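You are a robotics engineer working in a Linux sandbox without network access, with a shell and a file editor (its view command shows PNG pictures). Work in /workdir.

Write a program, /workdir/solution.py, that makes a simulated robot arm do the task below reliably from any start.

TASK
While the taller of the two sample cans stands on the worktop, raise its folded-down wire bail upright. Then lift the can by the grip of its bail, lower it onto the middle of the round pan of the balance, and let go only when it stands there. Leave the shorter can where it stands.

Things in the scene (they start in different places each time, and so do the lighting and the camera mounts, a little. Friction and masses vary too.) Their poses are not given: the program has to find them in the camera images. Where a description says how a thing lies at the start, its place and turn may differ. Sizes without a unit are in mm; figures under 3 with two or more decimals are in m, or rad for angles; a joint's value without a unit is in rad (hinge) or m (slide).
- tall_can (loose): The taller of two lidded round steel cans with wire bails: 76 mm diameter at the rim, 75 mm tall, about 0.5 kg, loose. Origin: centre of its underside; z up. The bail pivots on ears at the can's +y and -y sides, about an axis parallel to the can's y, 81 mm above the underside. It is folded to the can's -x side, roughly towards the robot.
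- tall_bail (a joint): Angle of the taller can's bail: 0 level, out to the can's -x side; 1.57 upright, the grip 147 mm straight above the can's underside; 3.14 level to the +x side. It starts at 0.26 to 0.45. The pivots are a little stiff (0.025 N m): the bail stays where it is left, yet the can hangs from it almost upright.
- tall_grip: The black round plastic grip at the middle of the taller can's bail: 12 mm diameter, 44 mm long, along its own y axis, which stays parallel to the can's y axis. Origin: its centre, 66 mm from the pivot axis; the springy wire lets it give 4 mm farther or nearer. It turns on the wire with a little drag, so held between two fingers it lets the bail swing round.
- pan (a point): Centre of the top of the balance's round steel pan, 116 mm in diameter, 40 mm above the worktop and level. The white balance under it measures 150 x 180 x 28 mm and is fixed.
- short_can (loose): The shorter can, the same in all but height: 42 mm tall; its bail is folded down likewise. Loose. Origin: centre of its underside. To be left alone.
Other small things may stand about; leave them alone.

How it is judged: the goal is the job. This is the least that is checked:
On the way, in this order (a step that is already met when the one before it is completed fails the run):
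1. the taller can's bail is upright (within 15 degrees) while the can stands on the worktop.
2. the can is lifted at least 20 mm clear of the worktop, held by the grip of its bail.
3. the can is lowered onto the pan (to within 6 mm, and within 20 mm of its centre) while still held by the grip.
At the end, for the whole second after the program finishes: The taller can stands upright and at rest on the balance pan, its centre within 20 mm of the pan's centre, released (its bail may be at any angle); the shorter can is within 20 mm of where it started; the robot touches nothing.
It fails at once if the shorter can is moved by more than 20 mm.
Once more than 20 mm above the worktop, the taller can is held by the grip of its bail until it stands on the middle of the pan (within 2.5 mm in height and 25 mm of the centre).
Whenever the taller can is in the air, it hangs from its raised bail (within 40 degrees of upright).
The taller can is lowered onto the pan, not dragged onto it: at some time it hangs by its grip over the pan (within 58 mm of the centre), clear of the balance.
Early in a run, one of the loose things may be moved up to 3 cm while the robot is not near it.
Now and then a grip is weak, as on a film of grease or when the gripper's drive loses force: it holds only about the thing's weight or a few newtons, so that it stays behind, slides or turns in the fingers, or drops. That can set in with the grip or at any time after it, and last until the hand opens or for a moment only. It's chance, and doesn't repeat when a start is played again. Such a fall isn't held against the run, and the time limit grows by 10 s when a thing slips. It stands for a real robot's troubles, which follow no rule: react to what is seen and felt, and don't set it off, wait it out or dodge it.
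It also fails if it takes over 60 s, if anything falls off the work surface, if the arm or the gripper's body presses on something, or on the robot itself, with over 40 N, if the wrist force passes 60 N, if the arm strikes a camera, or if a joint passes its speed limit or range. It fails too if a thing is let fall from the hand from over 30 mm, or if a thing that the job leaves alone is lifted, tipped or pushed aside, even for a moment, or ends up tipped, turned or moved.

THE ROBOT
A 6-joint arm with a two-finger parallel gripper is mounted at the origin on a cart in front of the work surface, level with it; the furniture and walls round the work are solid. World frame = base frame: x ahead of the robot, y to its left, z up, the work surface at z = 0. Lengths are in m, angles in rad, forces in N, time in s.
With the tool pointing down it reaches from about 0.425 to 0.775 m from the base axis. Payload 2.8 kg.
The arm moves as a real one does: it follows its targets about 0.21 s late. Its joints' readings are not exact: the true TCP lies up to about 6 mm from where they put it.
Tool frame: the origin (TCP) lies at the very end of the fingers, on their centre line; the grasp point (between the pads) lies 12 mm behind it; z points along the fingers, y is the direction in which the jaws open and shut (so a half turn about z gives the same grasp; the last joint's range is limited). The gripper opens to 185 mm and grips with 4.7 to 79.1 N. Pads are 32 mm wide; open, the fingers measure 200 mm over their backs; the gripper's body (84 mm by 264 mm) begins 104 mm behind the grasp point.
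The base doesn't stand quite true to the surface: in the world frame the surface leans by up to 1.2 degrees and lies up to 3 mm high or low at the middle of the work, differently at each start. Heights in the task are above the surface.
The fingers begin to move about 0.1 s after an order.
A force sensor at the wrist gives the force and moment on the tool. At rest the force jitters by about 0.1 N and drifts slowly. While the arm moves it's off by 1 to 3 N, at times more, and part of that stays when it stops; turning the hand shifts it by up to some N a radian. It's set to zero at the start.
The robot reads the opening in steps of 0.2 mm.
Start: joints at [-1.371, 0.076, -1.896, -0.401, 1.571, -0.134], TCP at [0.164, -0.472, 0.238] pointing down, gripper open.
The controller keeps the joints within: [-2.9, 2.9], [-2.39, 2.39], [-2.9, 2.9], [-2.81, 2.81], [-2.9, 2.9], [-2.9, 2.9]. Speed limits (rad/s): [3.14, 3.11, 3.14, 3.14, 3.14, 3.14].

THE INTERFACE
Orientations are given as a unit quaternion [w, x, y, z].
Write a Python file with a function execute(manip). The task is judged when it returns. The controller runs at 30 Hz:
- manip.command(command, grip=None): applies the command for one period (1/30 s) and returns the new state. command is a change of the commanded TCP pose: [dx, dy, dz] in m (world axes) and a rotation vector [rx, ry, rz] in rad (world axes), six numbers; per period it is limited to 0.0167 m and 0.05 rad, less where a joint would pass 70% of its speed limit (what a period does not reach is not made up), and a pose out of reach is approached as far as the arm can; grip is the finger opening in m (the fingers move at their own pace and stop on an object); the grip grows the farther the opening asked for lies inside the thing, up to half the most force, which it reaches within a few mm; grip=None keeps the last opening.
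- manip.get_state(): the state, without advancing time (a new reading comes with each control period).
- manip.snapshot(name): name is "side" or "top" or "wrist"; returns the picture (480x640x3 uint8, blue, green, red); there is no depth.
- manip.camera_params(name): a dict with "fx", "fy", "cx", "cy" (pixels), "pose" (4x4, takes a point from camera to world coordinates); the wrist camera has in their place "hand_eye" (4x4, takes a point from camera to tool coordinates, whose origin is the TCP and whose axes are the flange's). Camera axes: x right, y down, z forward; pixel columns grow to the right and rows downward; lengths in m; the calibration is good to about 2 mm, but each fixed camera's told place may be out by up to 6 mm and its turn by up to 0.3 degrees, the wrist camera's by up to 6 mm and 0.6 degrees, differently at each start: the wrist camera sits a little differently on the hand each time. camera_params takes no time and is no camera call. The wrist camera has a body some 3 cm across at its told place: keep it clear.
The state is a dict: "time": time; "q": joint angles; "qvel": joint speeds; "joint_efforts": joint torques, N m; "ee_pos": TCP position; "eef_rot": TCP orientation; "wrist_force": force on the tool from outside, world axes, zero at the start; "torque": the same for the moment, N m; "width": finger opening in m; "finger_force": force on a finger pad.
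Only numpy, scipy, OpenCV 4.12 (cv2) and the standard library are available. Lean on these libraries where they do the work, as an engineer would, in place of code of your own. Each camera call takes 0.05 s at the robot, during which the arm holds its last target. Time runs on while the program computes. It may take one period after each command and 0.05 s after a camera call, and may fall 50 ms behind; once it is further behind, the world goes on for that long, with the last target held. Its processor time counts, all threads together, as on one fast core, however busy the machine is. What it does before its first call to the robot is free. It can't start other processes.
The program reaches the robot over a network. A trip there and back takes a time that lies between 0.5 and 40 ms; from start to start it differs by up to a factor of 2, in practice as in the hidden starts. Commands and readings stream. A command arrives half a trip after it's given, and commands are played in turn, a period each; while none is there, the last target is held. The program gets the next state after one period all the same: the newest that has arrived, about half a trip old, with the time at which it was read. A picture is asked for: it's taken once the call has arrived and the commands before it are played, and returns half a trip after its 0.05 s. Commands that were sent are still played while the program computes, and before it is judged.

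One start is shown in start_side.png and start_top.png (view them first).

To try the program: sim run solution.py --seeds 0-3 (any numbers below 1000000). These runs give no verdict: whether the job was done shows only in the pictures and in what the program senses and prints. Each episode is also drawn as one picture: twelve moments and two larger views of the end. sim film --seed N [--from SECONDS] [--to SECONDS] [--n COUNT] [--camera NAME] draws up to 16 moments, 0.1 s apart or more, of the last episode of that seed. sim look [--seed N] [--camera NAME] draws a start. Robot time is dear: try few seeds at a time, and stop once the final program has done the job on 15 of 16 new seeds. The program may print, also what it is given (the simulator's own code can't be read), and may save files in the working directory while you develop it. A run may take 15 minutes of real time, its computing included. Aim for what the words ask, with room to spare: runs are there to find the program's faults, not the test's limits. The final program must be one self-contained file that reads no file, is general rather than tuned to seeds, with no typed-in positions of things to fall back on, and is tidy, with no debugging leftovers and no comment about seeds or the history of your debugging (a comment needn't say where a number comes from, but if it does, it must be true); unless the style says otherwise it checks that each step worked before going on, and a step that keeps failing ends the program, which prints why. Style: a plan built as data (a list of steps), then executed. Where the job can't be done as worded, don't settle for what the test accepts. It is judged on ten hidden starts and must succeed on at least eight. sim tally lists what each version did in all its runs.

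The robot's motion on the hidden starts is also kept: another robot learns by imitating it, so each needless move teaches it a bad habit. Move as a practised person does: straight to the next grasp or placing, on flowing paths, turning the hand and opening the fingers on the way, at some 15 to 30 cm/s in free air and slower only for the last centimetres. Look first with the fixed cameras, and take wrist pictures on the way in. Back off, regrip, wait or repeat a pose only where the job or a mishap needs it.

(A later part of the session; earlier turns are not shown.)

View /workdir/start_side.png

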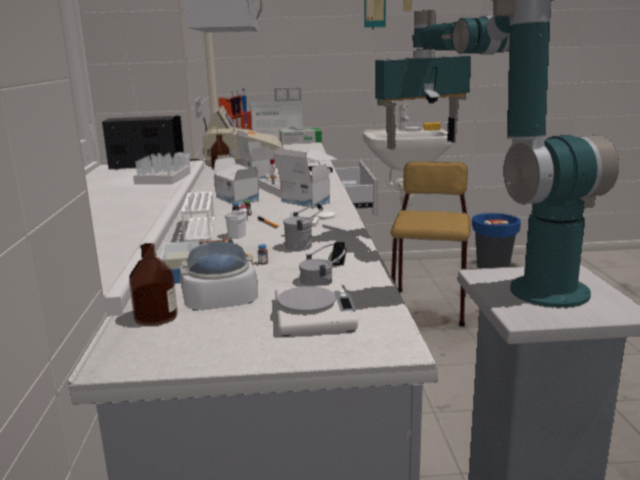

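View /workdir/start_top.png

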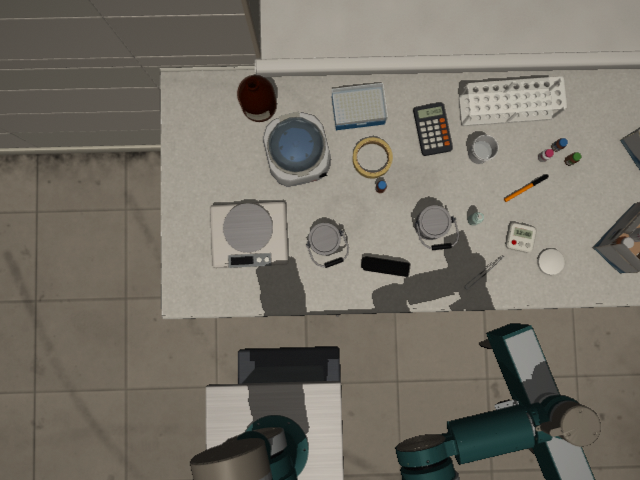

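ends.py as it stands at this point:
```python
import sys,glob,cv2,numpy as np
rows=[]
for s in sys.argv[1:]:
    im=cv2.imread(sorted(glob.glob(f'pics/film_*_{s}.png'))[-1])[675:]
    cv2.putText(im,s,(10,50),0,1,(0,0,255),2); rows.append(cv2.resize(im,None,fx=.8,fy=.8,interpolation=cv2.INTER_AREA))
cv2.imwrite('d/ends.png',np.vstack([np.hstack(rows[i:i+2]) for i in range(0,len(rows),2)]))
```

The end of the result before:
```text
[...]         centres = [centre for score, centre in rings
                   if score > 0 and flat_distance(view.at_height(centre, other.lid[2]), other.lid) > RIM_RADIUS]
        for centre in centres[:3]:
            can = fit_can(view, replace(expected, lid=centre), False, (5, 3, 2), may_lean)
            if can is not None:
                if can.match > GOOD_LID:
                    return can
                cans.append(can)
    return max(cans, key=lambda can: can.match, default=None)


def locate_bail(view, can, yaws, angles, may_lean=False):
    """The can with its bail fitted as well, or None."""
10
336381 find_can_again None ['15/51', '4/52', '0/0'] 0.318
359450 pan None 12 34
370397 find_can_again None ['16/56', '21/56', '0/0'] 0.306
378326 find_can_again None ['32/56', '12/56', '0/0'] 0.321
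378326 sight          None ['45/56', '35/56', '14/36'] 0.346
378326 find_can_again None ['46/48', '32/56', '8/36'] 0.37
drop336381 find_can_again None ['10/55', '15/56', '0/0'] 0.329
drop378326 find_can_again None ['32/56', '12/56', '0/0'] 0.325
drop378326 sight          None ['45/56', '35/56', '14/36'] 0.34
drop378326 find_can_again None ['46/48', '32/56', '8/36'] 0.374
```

```bash
cd /workdir && sim run solution.py --seeds 300-305 2>&1 | grep -v "printed:\|drawn" | cut -c1-200; python3 ends.py 300 301 302 303 304 305
```

View /workdir/d/ends.png

```text
seed 300: ran (10.43 s, 0.37 s of it while the program computed)
  peaks (forces smoothed over 0.04 s; joint_speed as a share of its limit): {'wrist_N': 8.1, 'joint_speed': 0.54}
    Done: the taller can stands on the pan.
seed 301: ran (10.86 s, 0.23 s of it while the program computed)
  peaks (forces smoothed over 0.04 s; joint_speed as a share of its limit): {'wrist_N': 7.59, 'joint_speed': 0.21}
    Done: the taller can stands on the pan.
seed 302: ran (10.63 s, 0.23 s of it while the program computed)
  peaks (forces smoothed over 0.04 s; joint_speed as a share of its limit): {'wrist_N': 5.78, 'joint_speed': 0.3}
    Done: the taller can stands on the pan.
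seed 303: ran (10.8 s, 0.23 s of it while the program computed)
  peaks (forces smoothed over 0.04 s; joint_speed as a share of its limit): {'wrist_N': 7.31, 'joint_speed': 0.5}
    Done: the taller can stands on the pan.
seed 304: ran (10.47 s, 0.11 s of it while the program computed)
  peaks (forces smoothed over 0.04 s; joint_speed as a share of its limit): {'wrist_N': 6.49, 'joint_speed': 0.37}
    'check the aim' failed: the grip is not below the fingers
    Done: the taller can stands on the pan.
seed 305: ran (10.48 s, 0.17 s of it while the program computed)
  peaks (forces smoothed over 0.04 s; joint_speed as a share of its limit): {'wrist_N': 7.49, 'joint_speed': 0.23}
    Done: the taller can stands on the pan.
6 run
```

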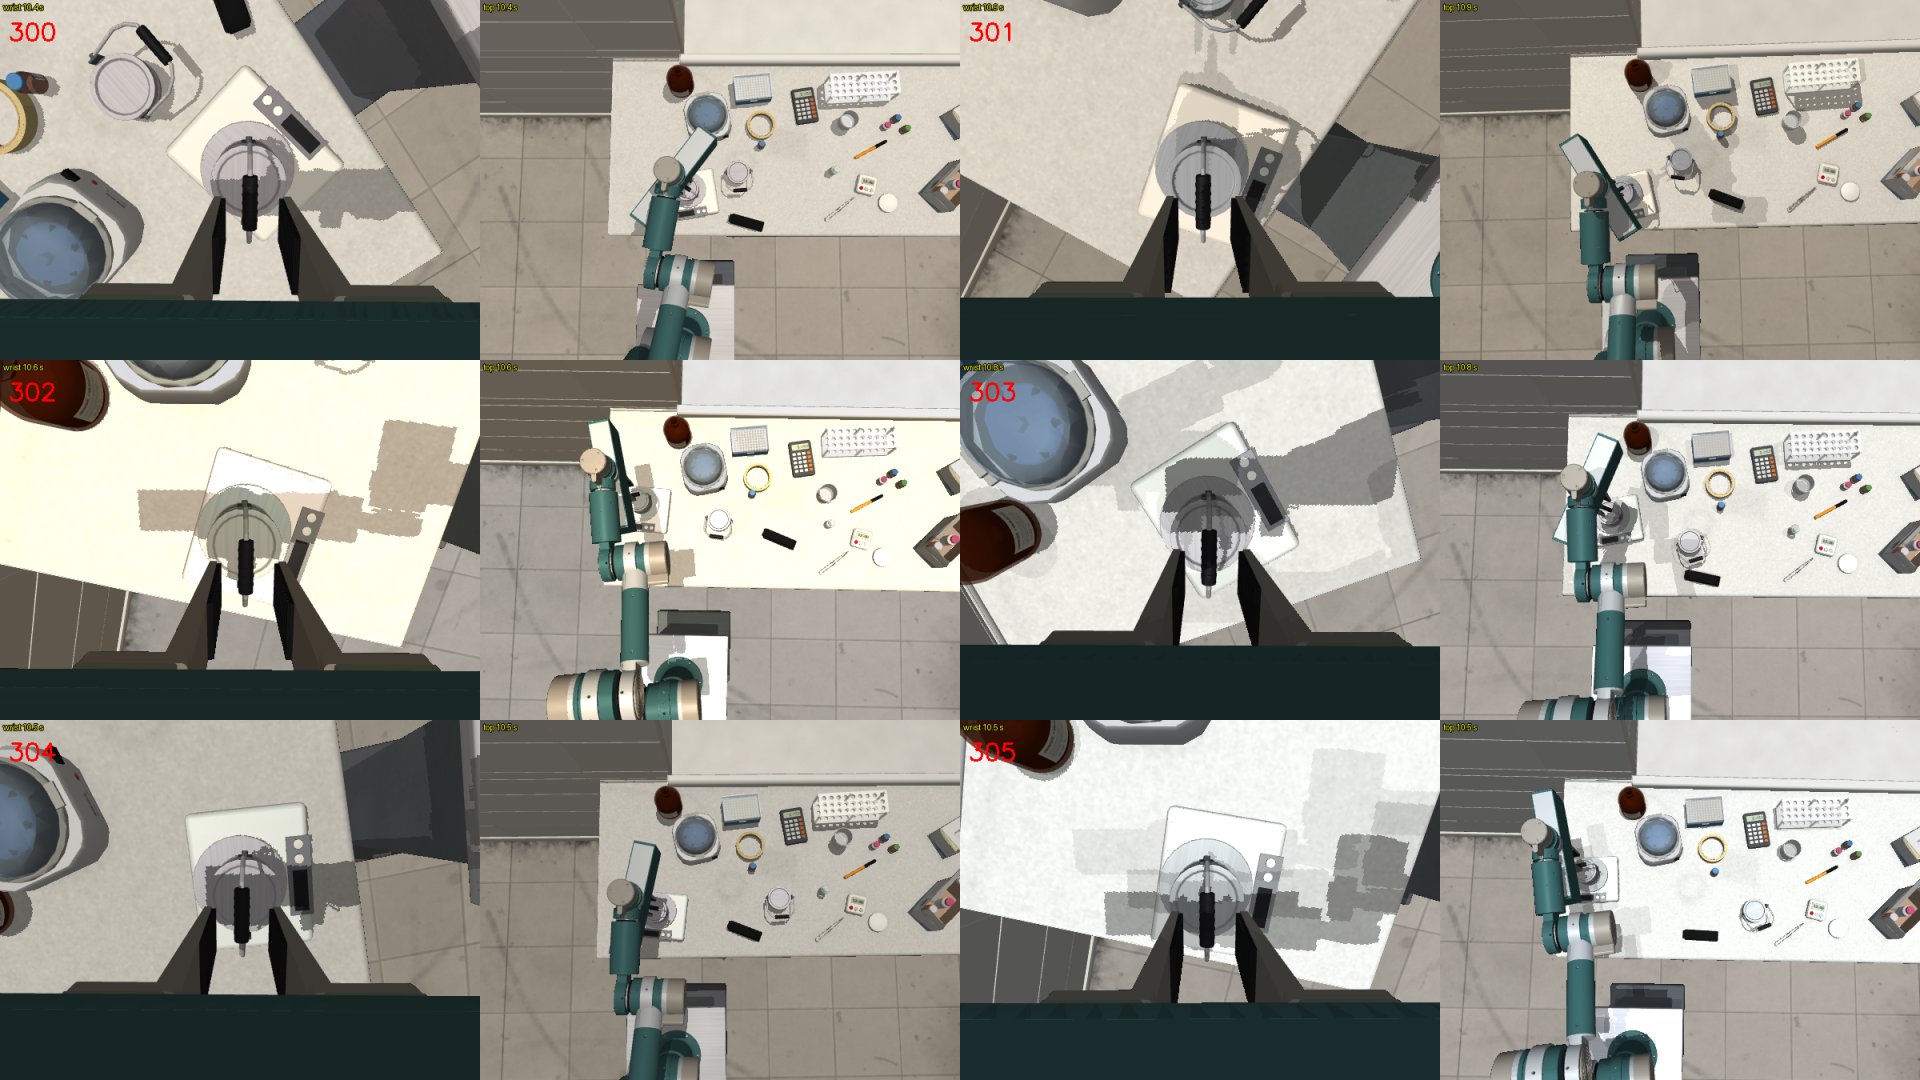

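```bash
cd /workdir && sim run solution.py --seeds 306-311 2>&1 | grep -v "printed:\|drawn" | cut -c1-200; python3 ends.py 306 307 308 309 310 311
```

View /workdir/d/ends.png

```text
seed 306: ran (10.29 s, 0.07 s of it while the program computed)
  peaks (forces smoothed over 0.04 s; joint_speed as a share of its limit): {'wrist_N': 6.24, 'joint_speed': 0.25}
    'check the aim' failed: the grip is not below the fingers
    Done: the taller can stands on the pan.
seed 307: ran (10.18 s, 0.29 s of it while the program computed)
  peaks (forces smoothed over 0.04 s; joint_speed as a share of its limit): {'wrist_N': 6.89, 'joint_speed': 0.2}
    Done: the taller can stands on the pan.
seed 308: ran (10.46 s, 0.17 s of it while the program computed)
  peaks (forces smoothed over 0.04 s; joint_speed as a share of its limit): {'wrist_N': 6.8, 'joint_speed': 0.52}
    'check the aim' failed: the grip is not below the fingers
    Done: the taller can stands on the pan.
seed 309: ran (10.17 s, 0.26 s of it while the program computed)
  peaks (forces smoothed over 0.04 s; joint_speed as a share of its limit): {'wrist_N': 5.75, 'joint_speed': 0.46}
    Done: the taller can stands on the pan.
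seed 310: ran (10.8 s, 0.28 s of it while the program computed)
  peaks (forces smoothed over 0.04 s; joint_speed as a share of its limit): {'wrist_N': 6.22, 'joint_speed': 0.31}
    'check the aim' failed: the grip is not below the fingers
    Done: the taller can stands on the pan.
seed 311: ran (10.51 s, 0.06 s of it while the program computed)
  peaks (forces smoothed over 0.04 s; joint_speed as a share of its limit): {'wrist_N': 6.72, 'joint_speed': 0.33}
    Done: the taller can stands on the pan.
6 run
```

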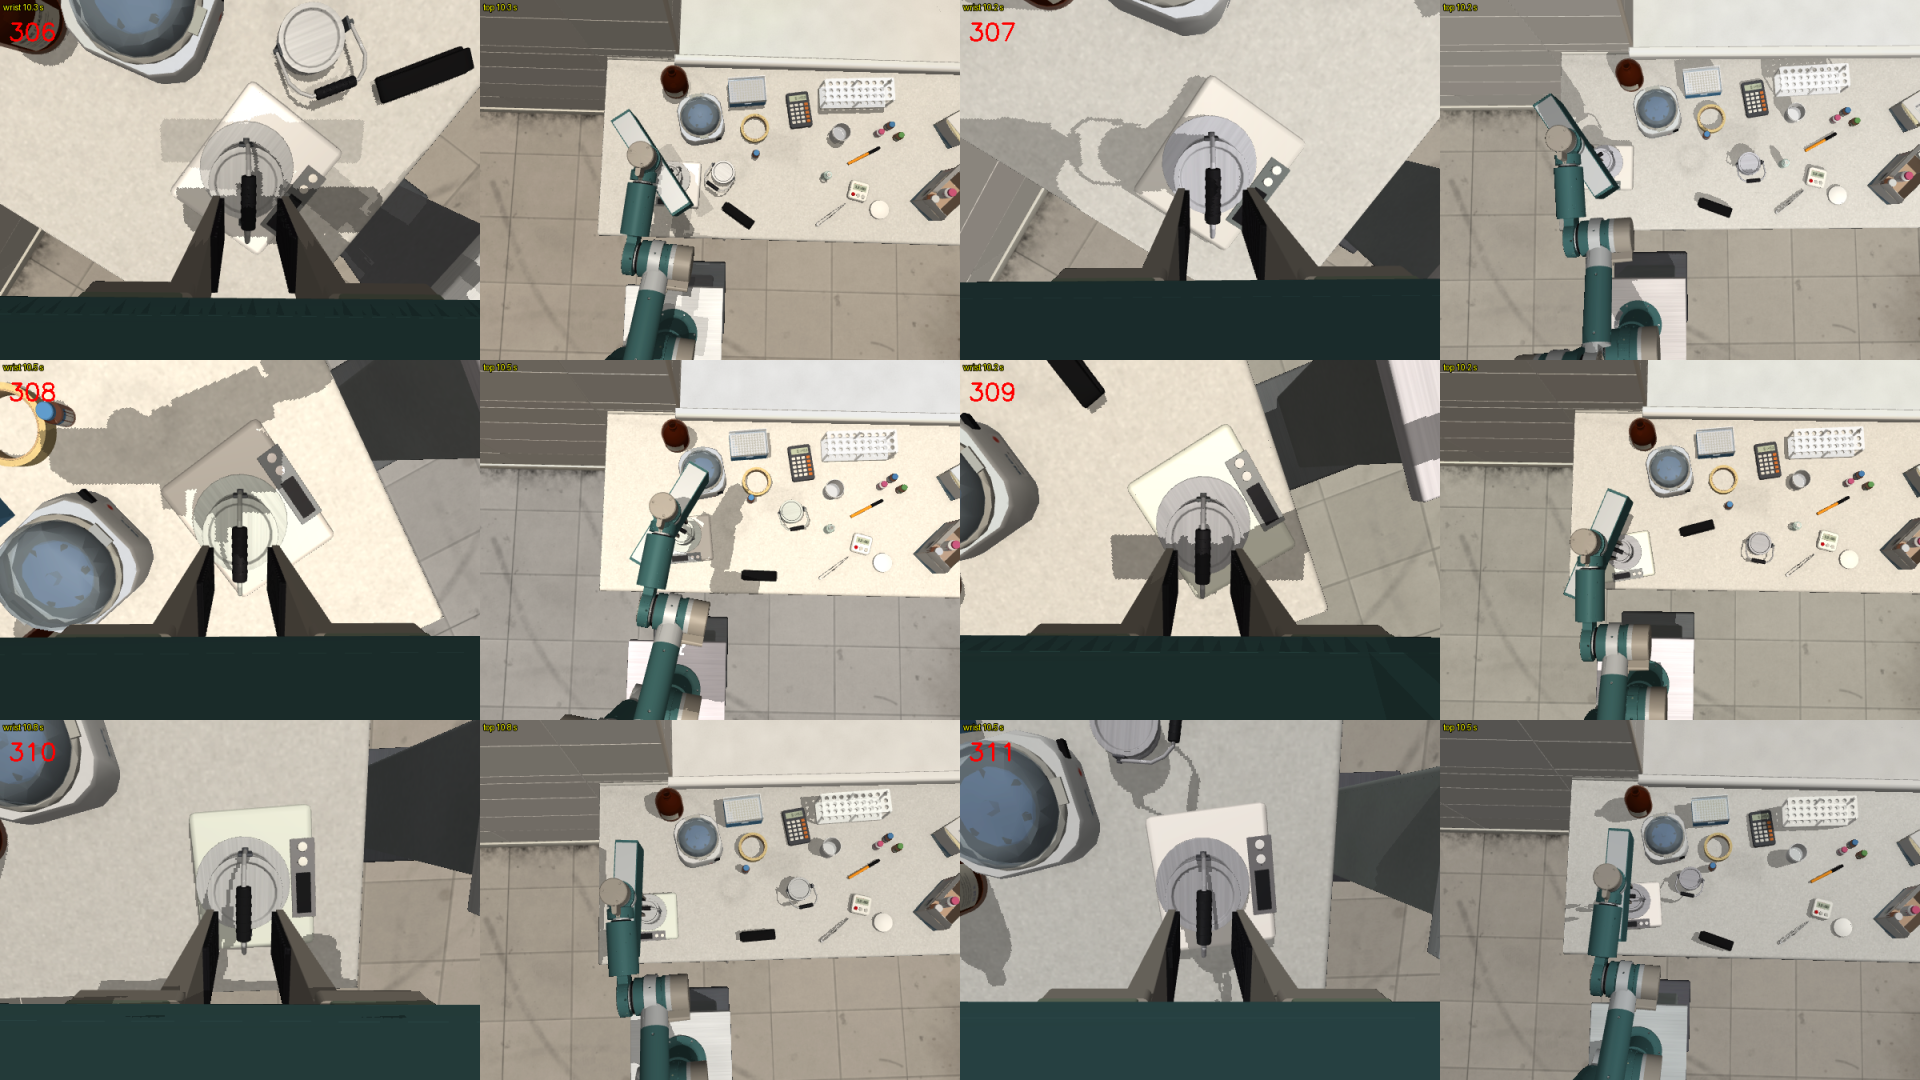

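```bash
cd /workdir && sim run solution.py --seeds 312-315 2>&1 | grep -v "printed:\|drawn" | cut -c1-200; python3 ends.py 312 313 314 315; for s in 304 306 308 310; do sim film --seed $s --from 1.8 --to 3.3 --n 16 --camera wrist; done
```

View /workdir/d/ends.png

```text
seed 312: ran (10.42 s, 0.3 s of it while the program computed)
  peaks (forces smoothed over 0.04 s; joint_speed as a share of its limit): {'wrist_N': 6.48, 'joint_speed': 0.44}
    Done: the taller can stands on the pan.
seed 313: ran (10.61 s, 0.28 s of it while the program computed)
  peaks (forces smoothed over 0.04 s; joint_speed as a share of its limit): {'wrist_N': 7.99, 'joint_speed': 0.31}
    Done: the taller can stands on the pan.
seed 314: ran (10.4 s, 0.36 s of it while the program computed)
  peaks (forces smoothed over 0.04 s; joint_speed as a share of its limit): {'wrist_N': 7.01, 'joint_speed': 0.46}
    Done: the taller can stands on the pan.
seed 315: ran (10.02 s, 0.25 s of it while the program computed)
  peaks (forces smoothed over 0.04 s; joint_speed as a share of its limit): {'wrist_N': 7.15, 'joint_speed': 0.26}
    Done: the taller can stands on the pan.
4 run
picture: /workdir/pics/part_8_304.png
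picture: /workdir/pics/part_9_306.png
picture: /workdir/pics/part_10_308.png
picture: /workdir/pics/part_11_310.png
```

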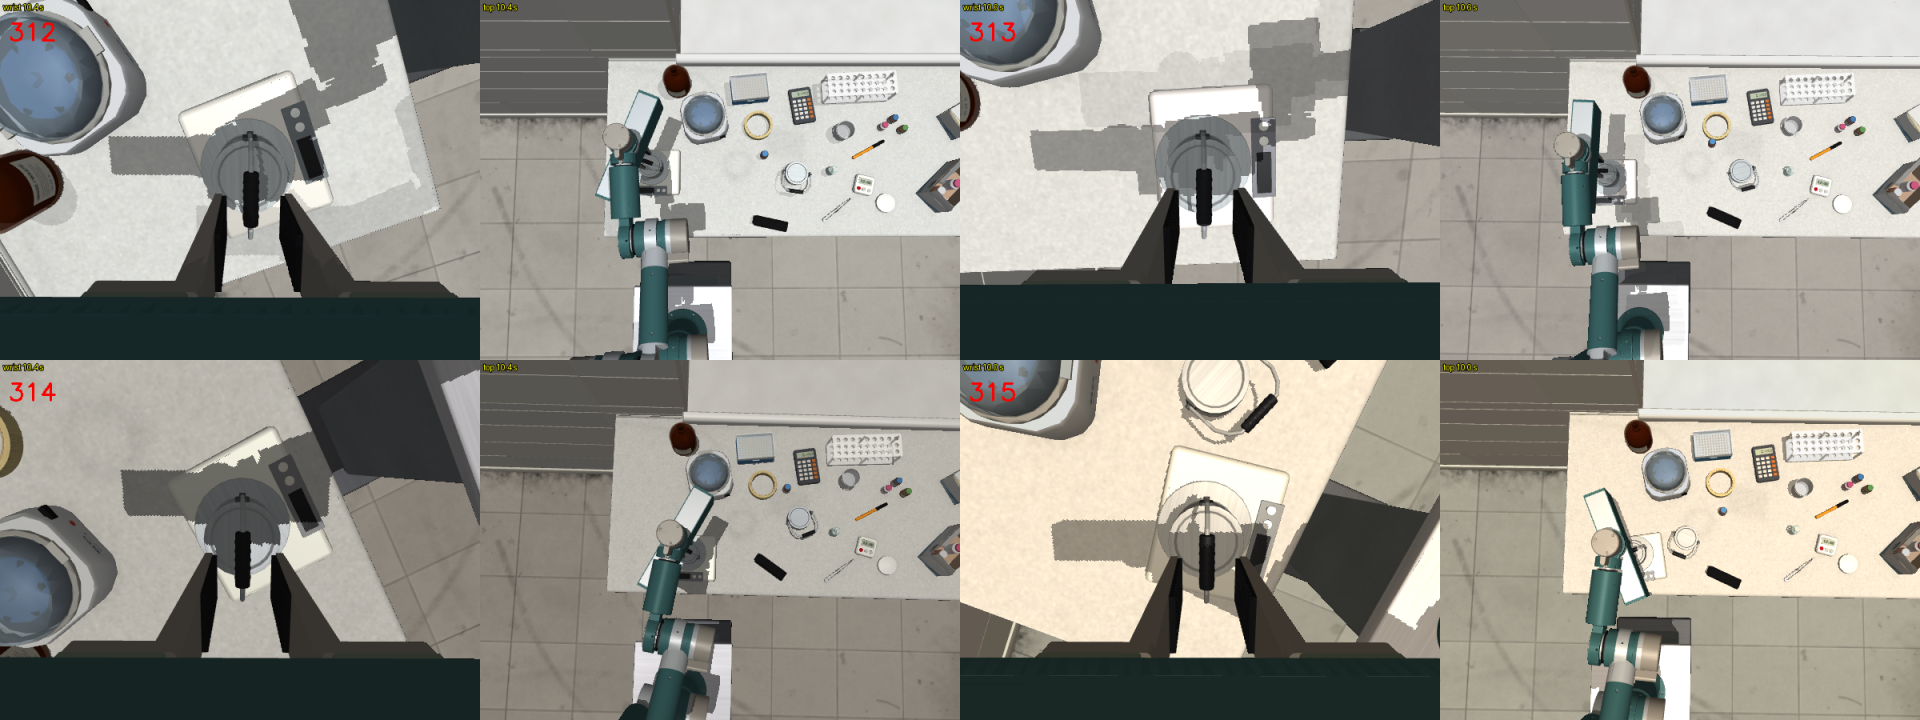

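```bash
cd /workdir && python3 - <<'E'
import cv2,numpy as np
rows=[]
for f in ['part_8_304','part_9_306','part_10_308','part_11_310']:
    im=cv2.imread(f'pics/{f}.png'); t=[im[r*225:r*225+190,c*300:c*300+240] for r in range(4) for c in range(4)]
    rows+= [np.hstack(t[:8]),np.hstack(t[8:])]
cv2.imwrite('d/m.png',np.vstack(rows))
E
sim tally | tail -6; python3 -m pyflakes solution.py 2>&1 | head; grep -n -i "seed\|debug\|open(" solution.py
```

View /workdir/d/m.png

```text
version 9, dev.py: 4 runs, on seeds 20,23-25; peak wrist force 7 N, highest fall 0 mm, largest shift of a thing to be left alone 0 mm
version 10, solution.py: 8 runs, on seeds 100-107; peak wrist force 7 N, highest fall 0 mm, largest shift of a thing to be left alone 0 mm
version 11, dev.py: 2 runs, on seeds 0,4; peak wrist force 8 N, highest fall 16 mm, largest shift of a thing to be left alone 0 mm
version 12, solution.py: 10 runs, on seeds 200-209; peak wrist force 8 N, highest fall 0 mm, largest shift of a thing to be left alone 0 mm
version 13, dev.py: 1 runs, on seeds 205; peak wrist force 8 N, highest fall 0 mm, largest shift of a thing to be left alone 0 mm
version 14, solution.py as it stands: 16 runs, on seeds 300-315; peak wrist force 8 N, highest fall 0 mm, largest shift of a thing to be left alone 0 mm
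```

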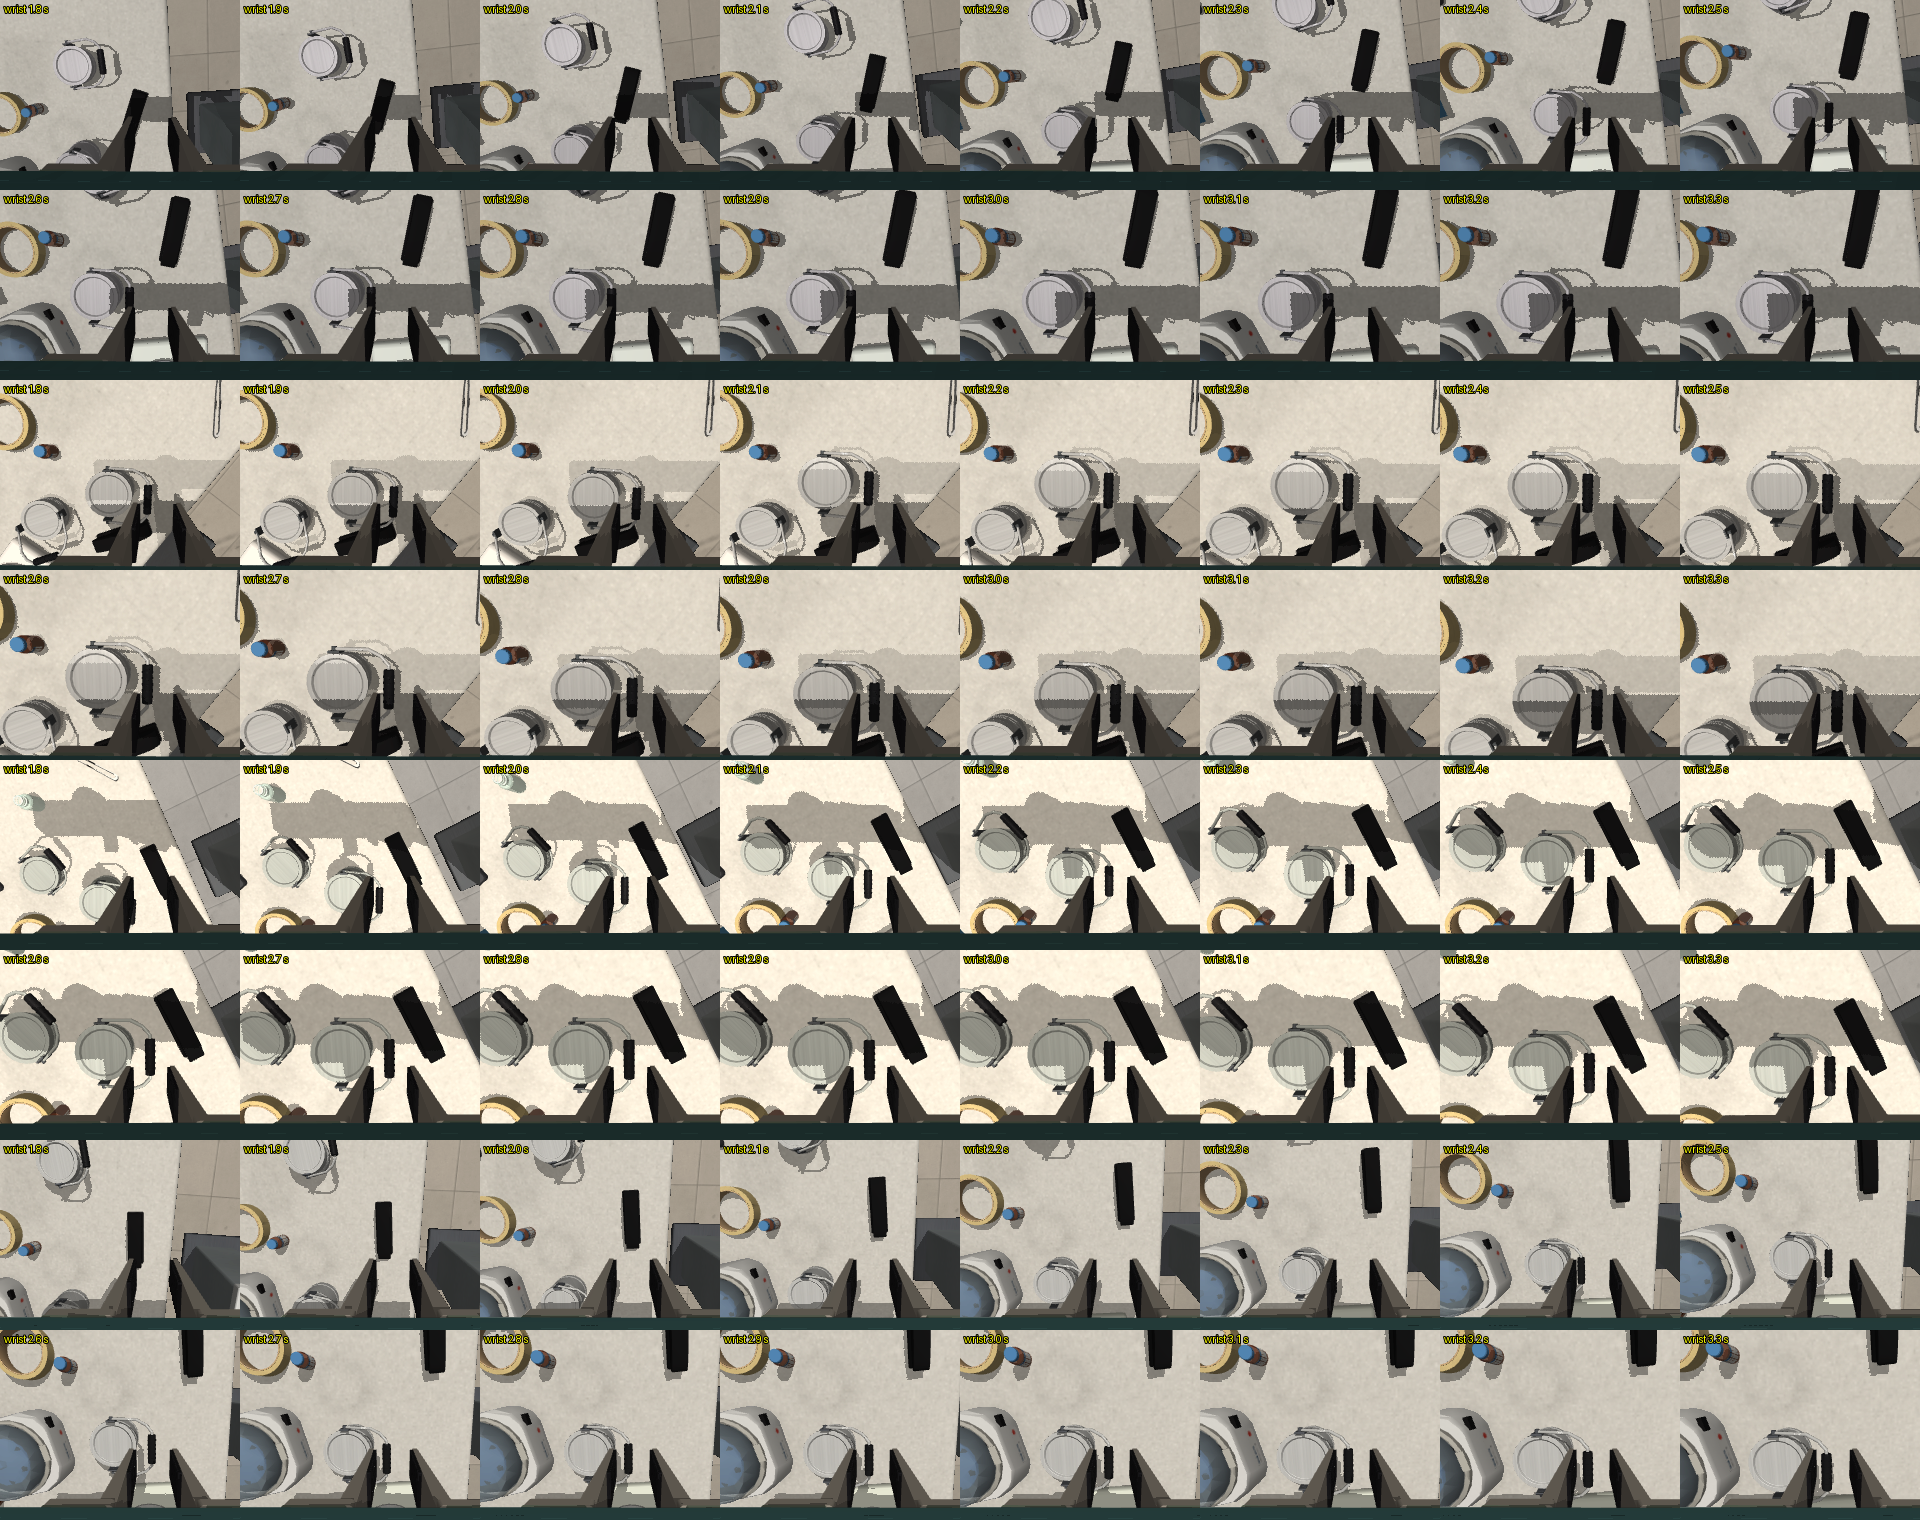

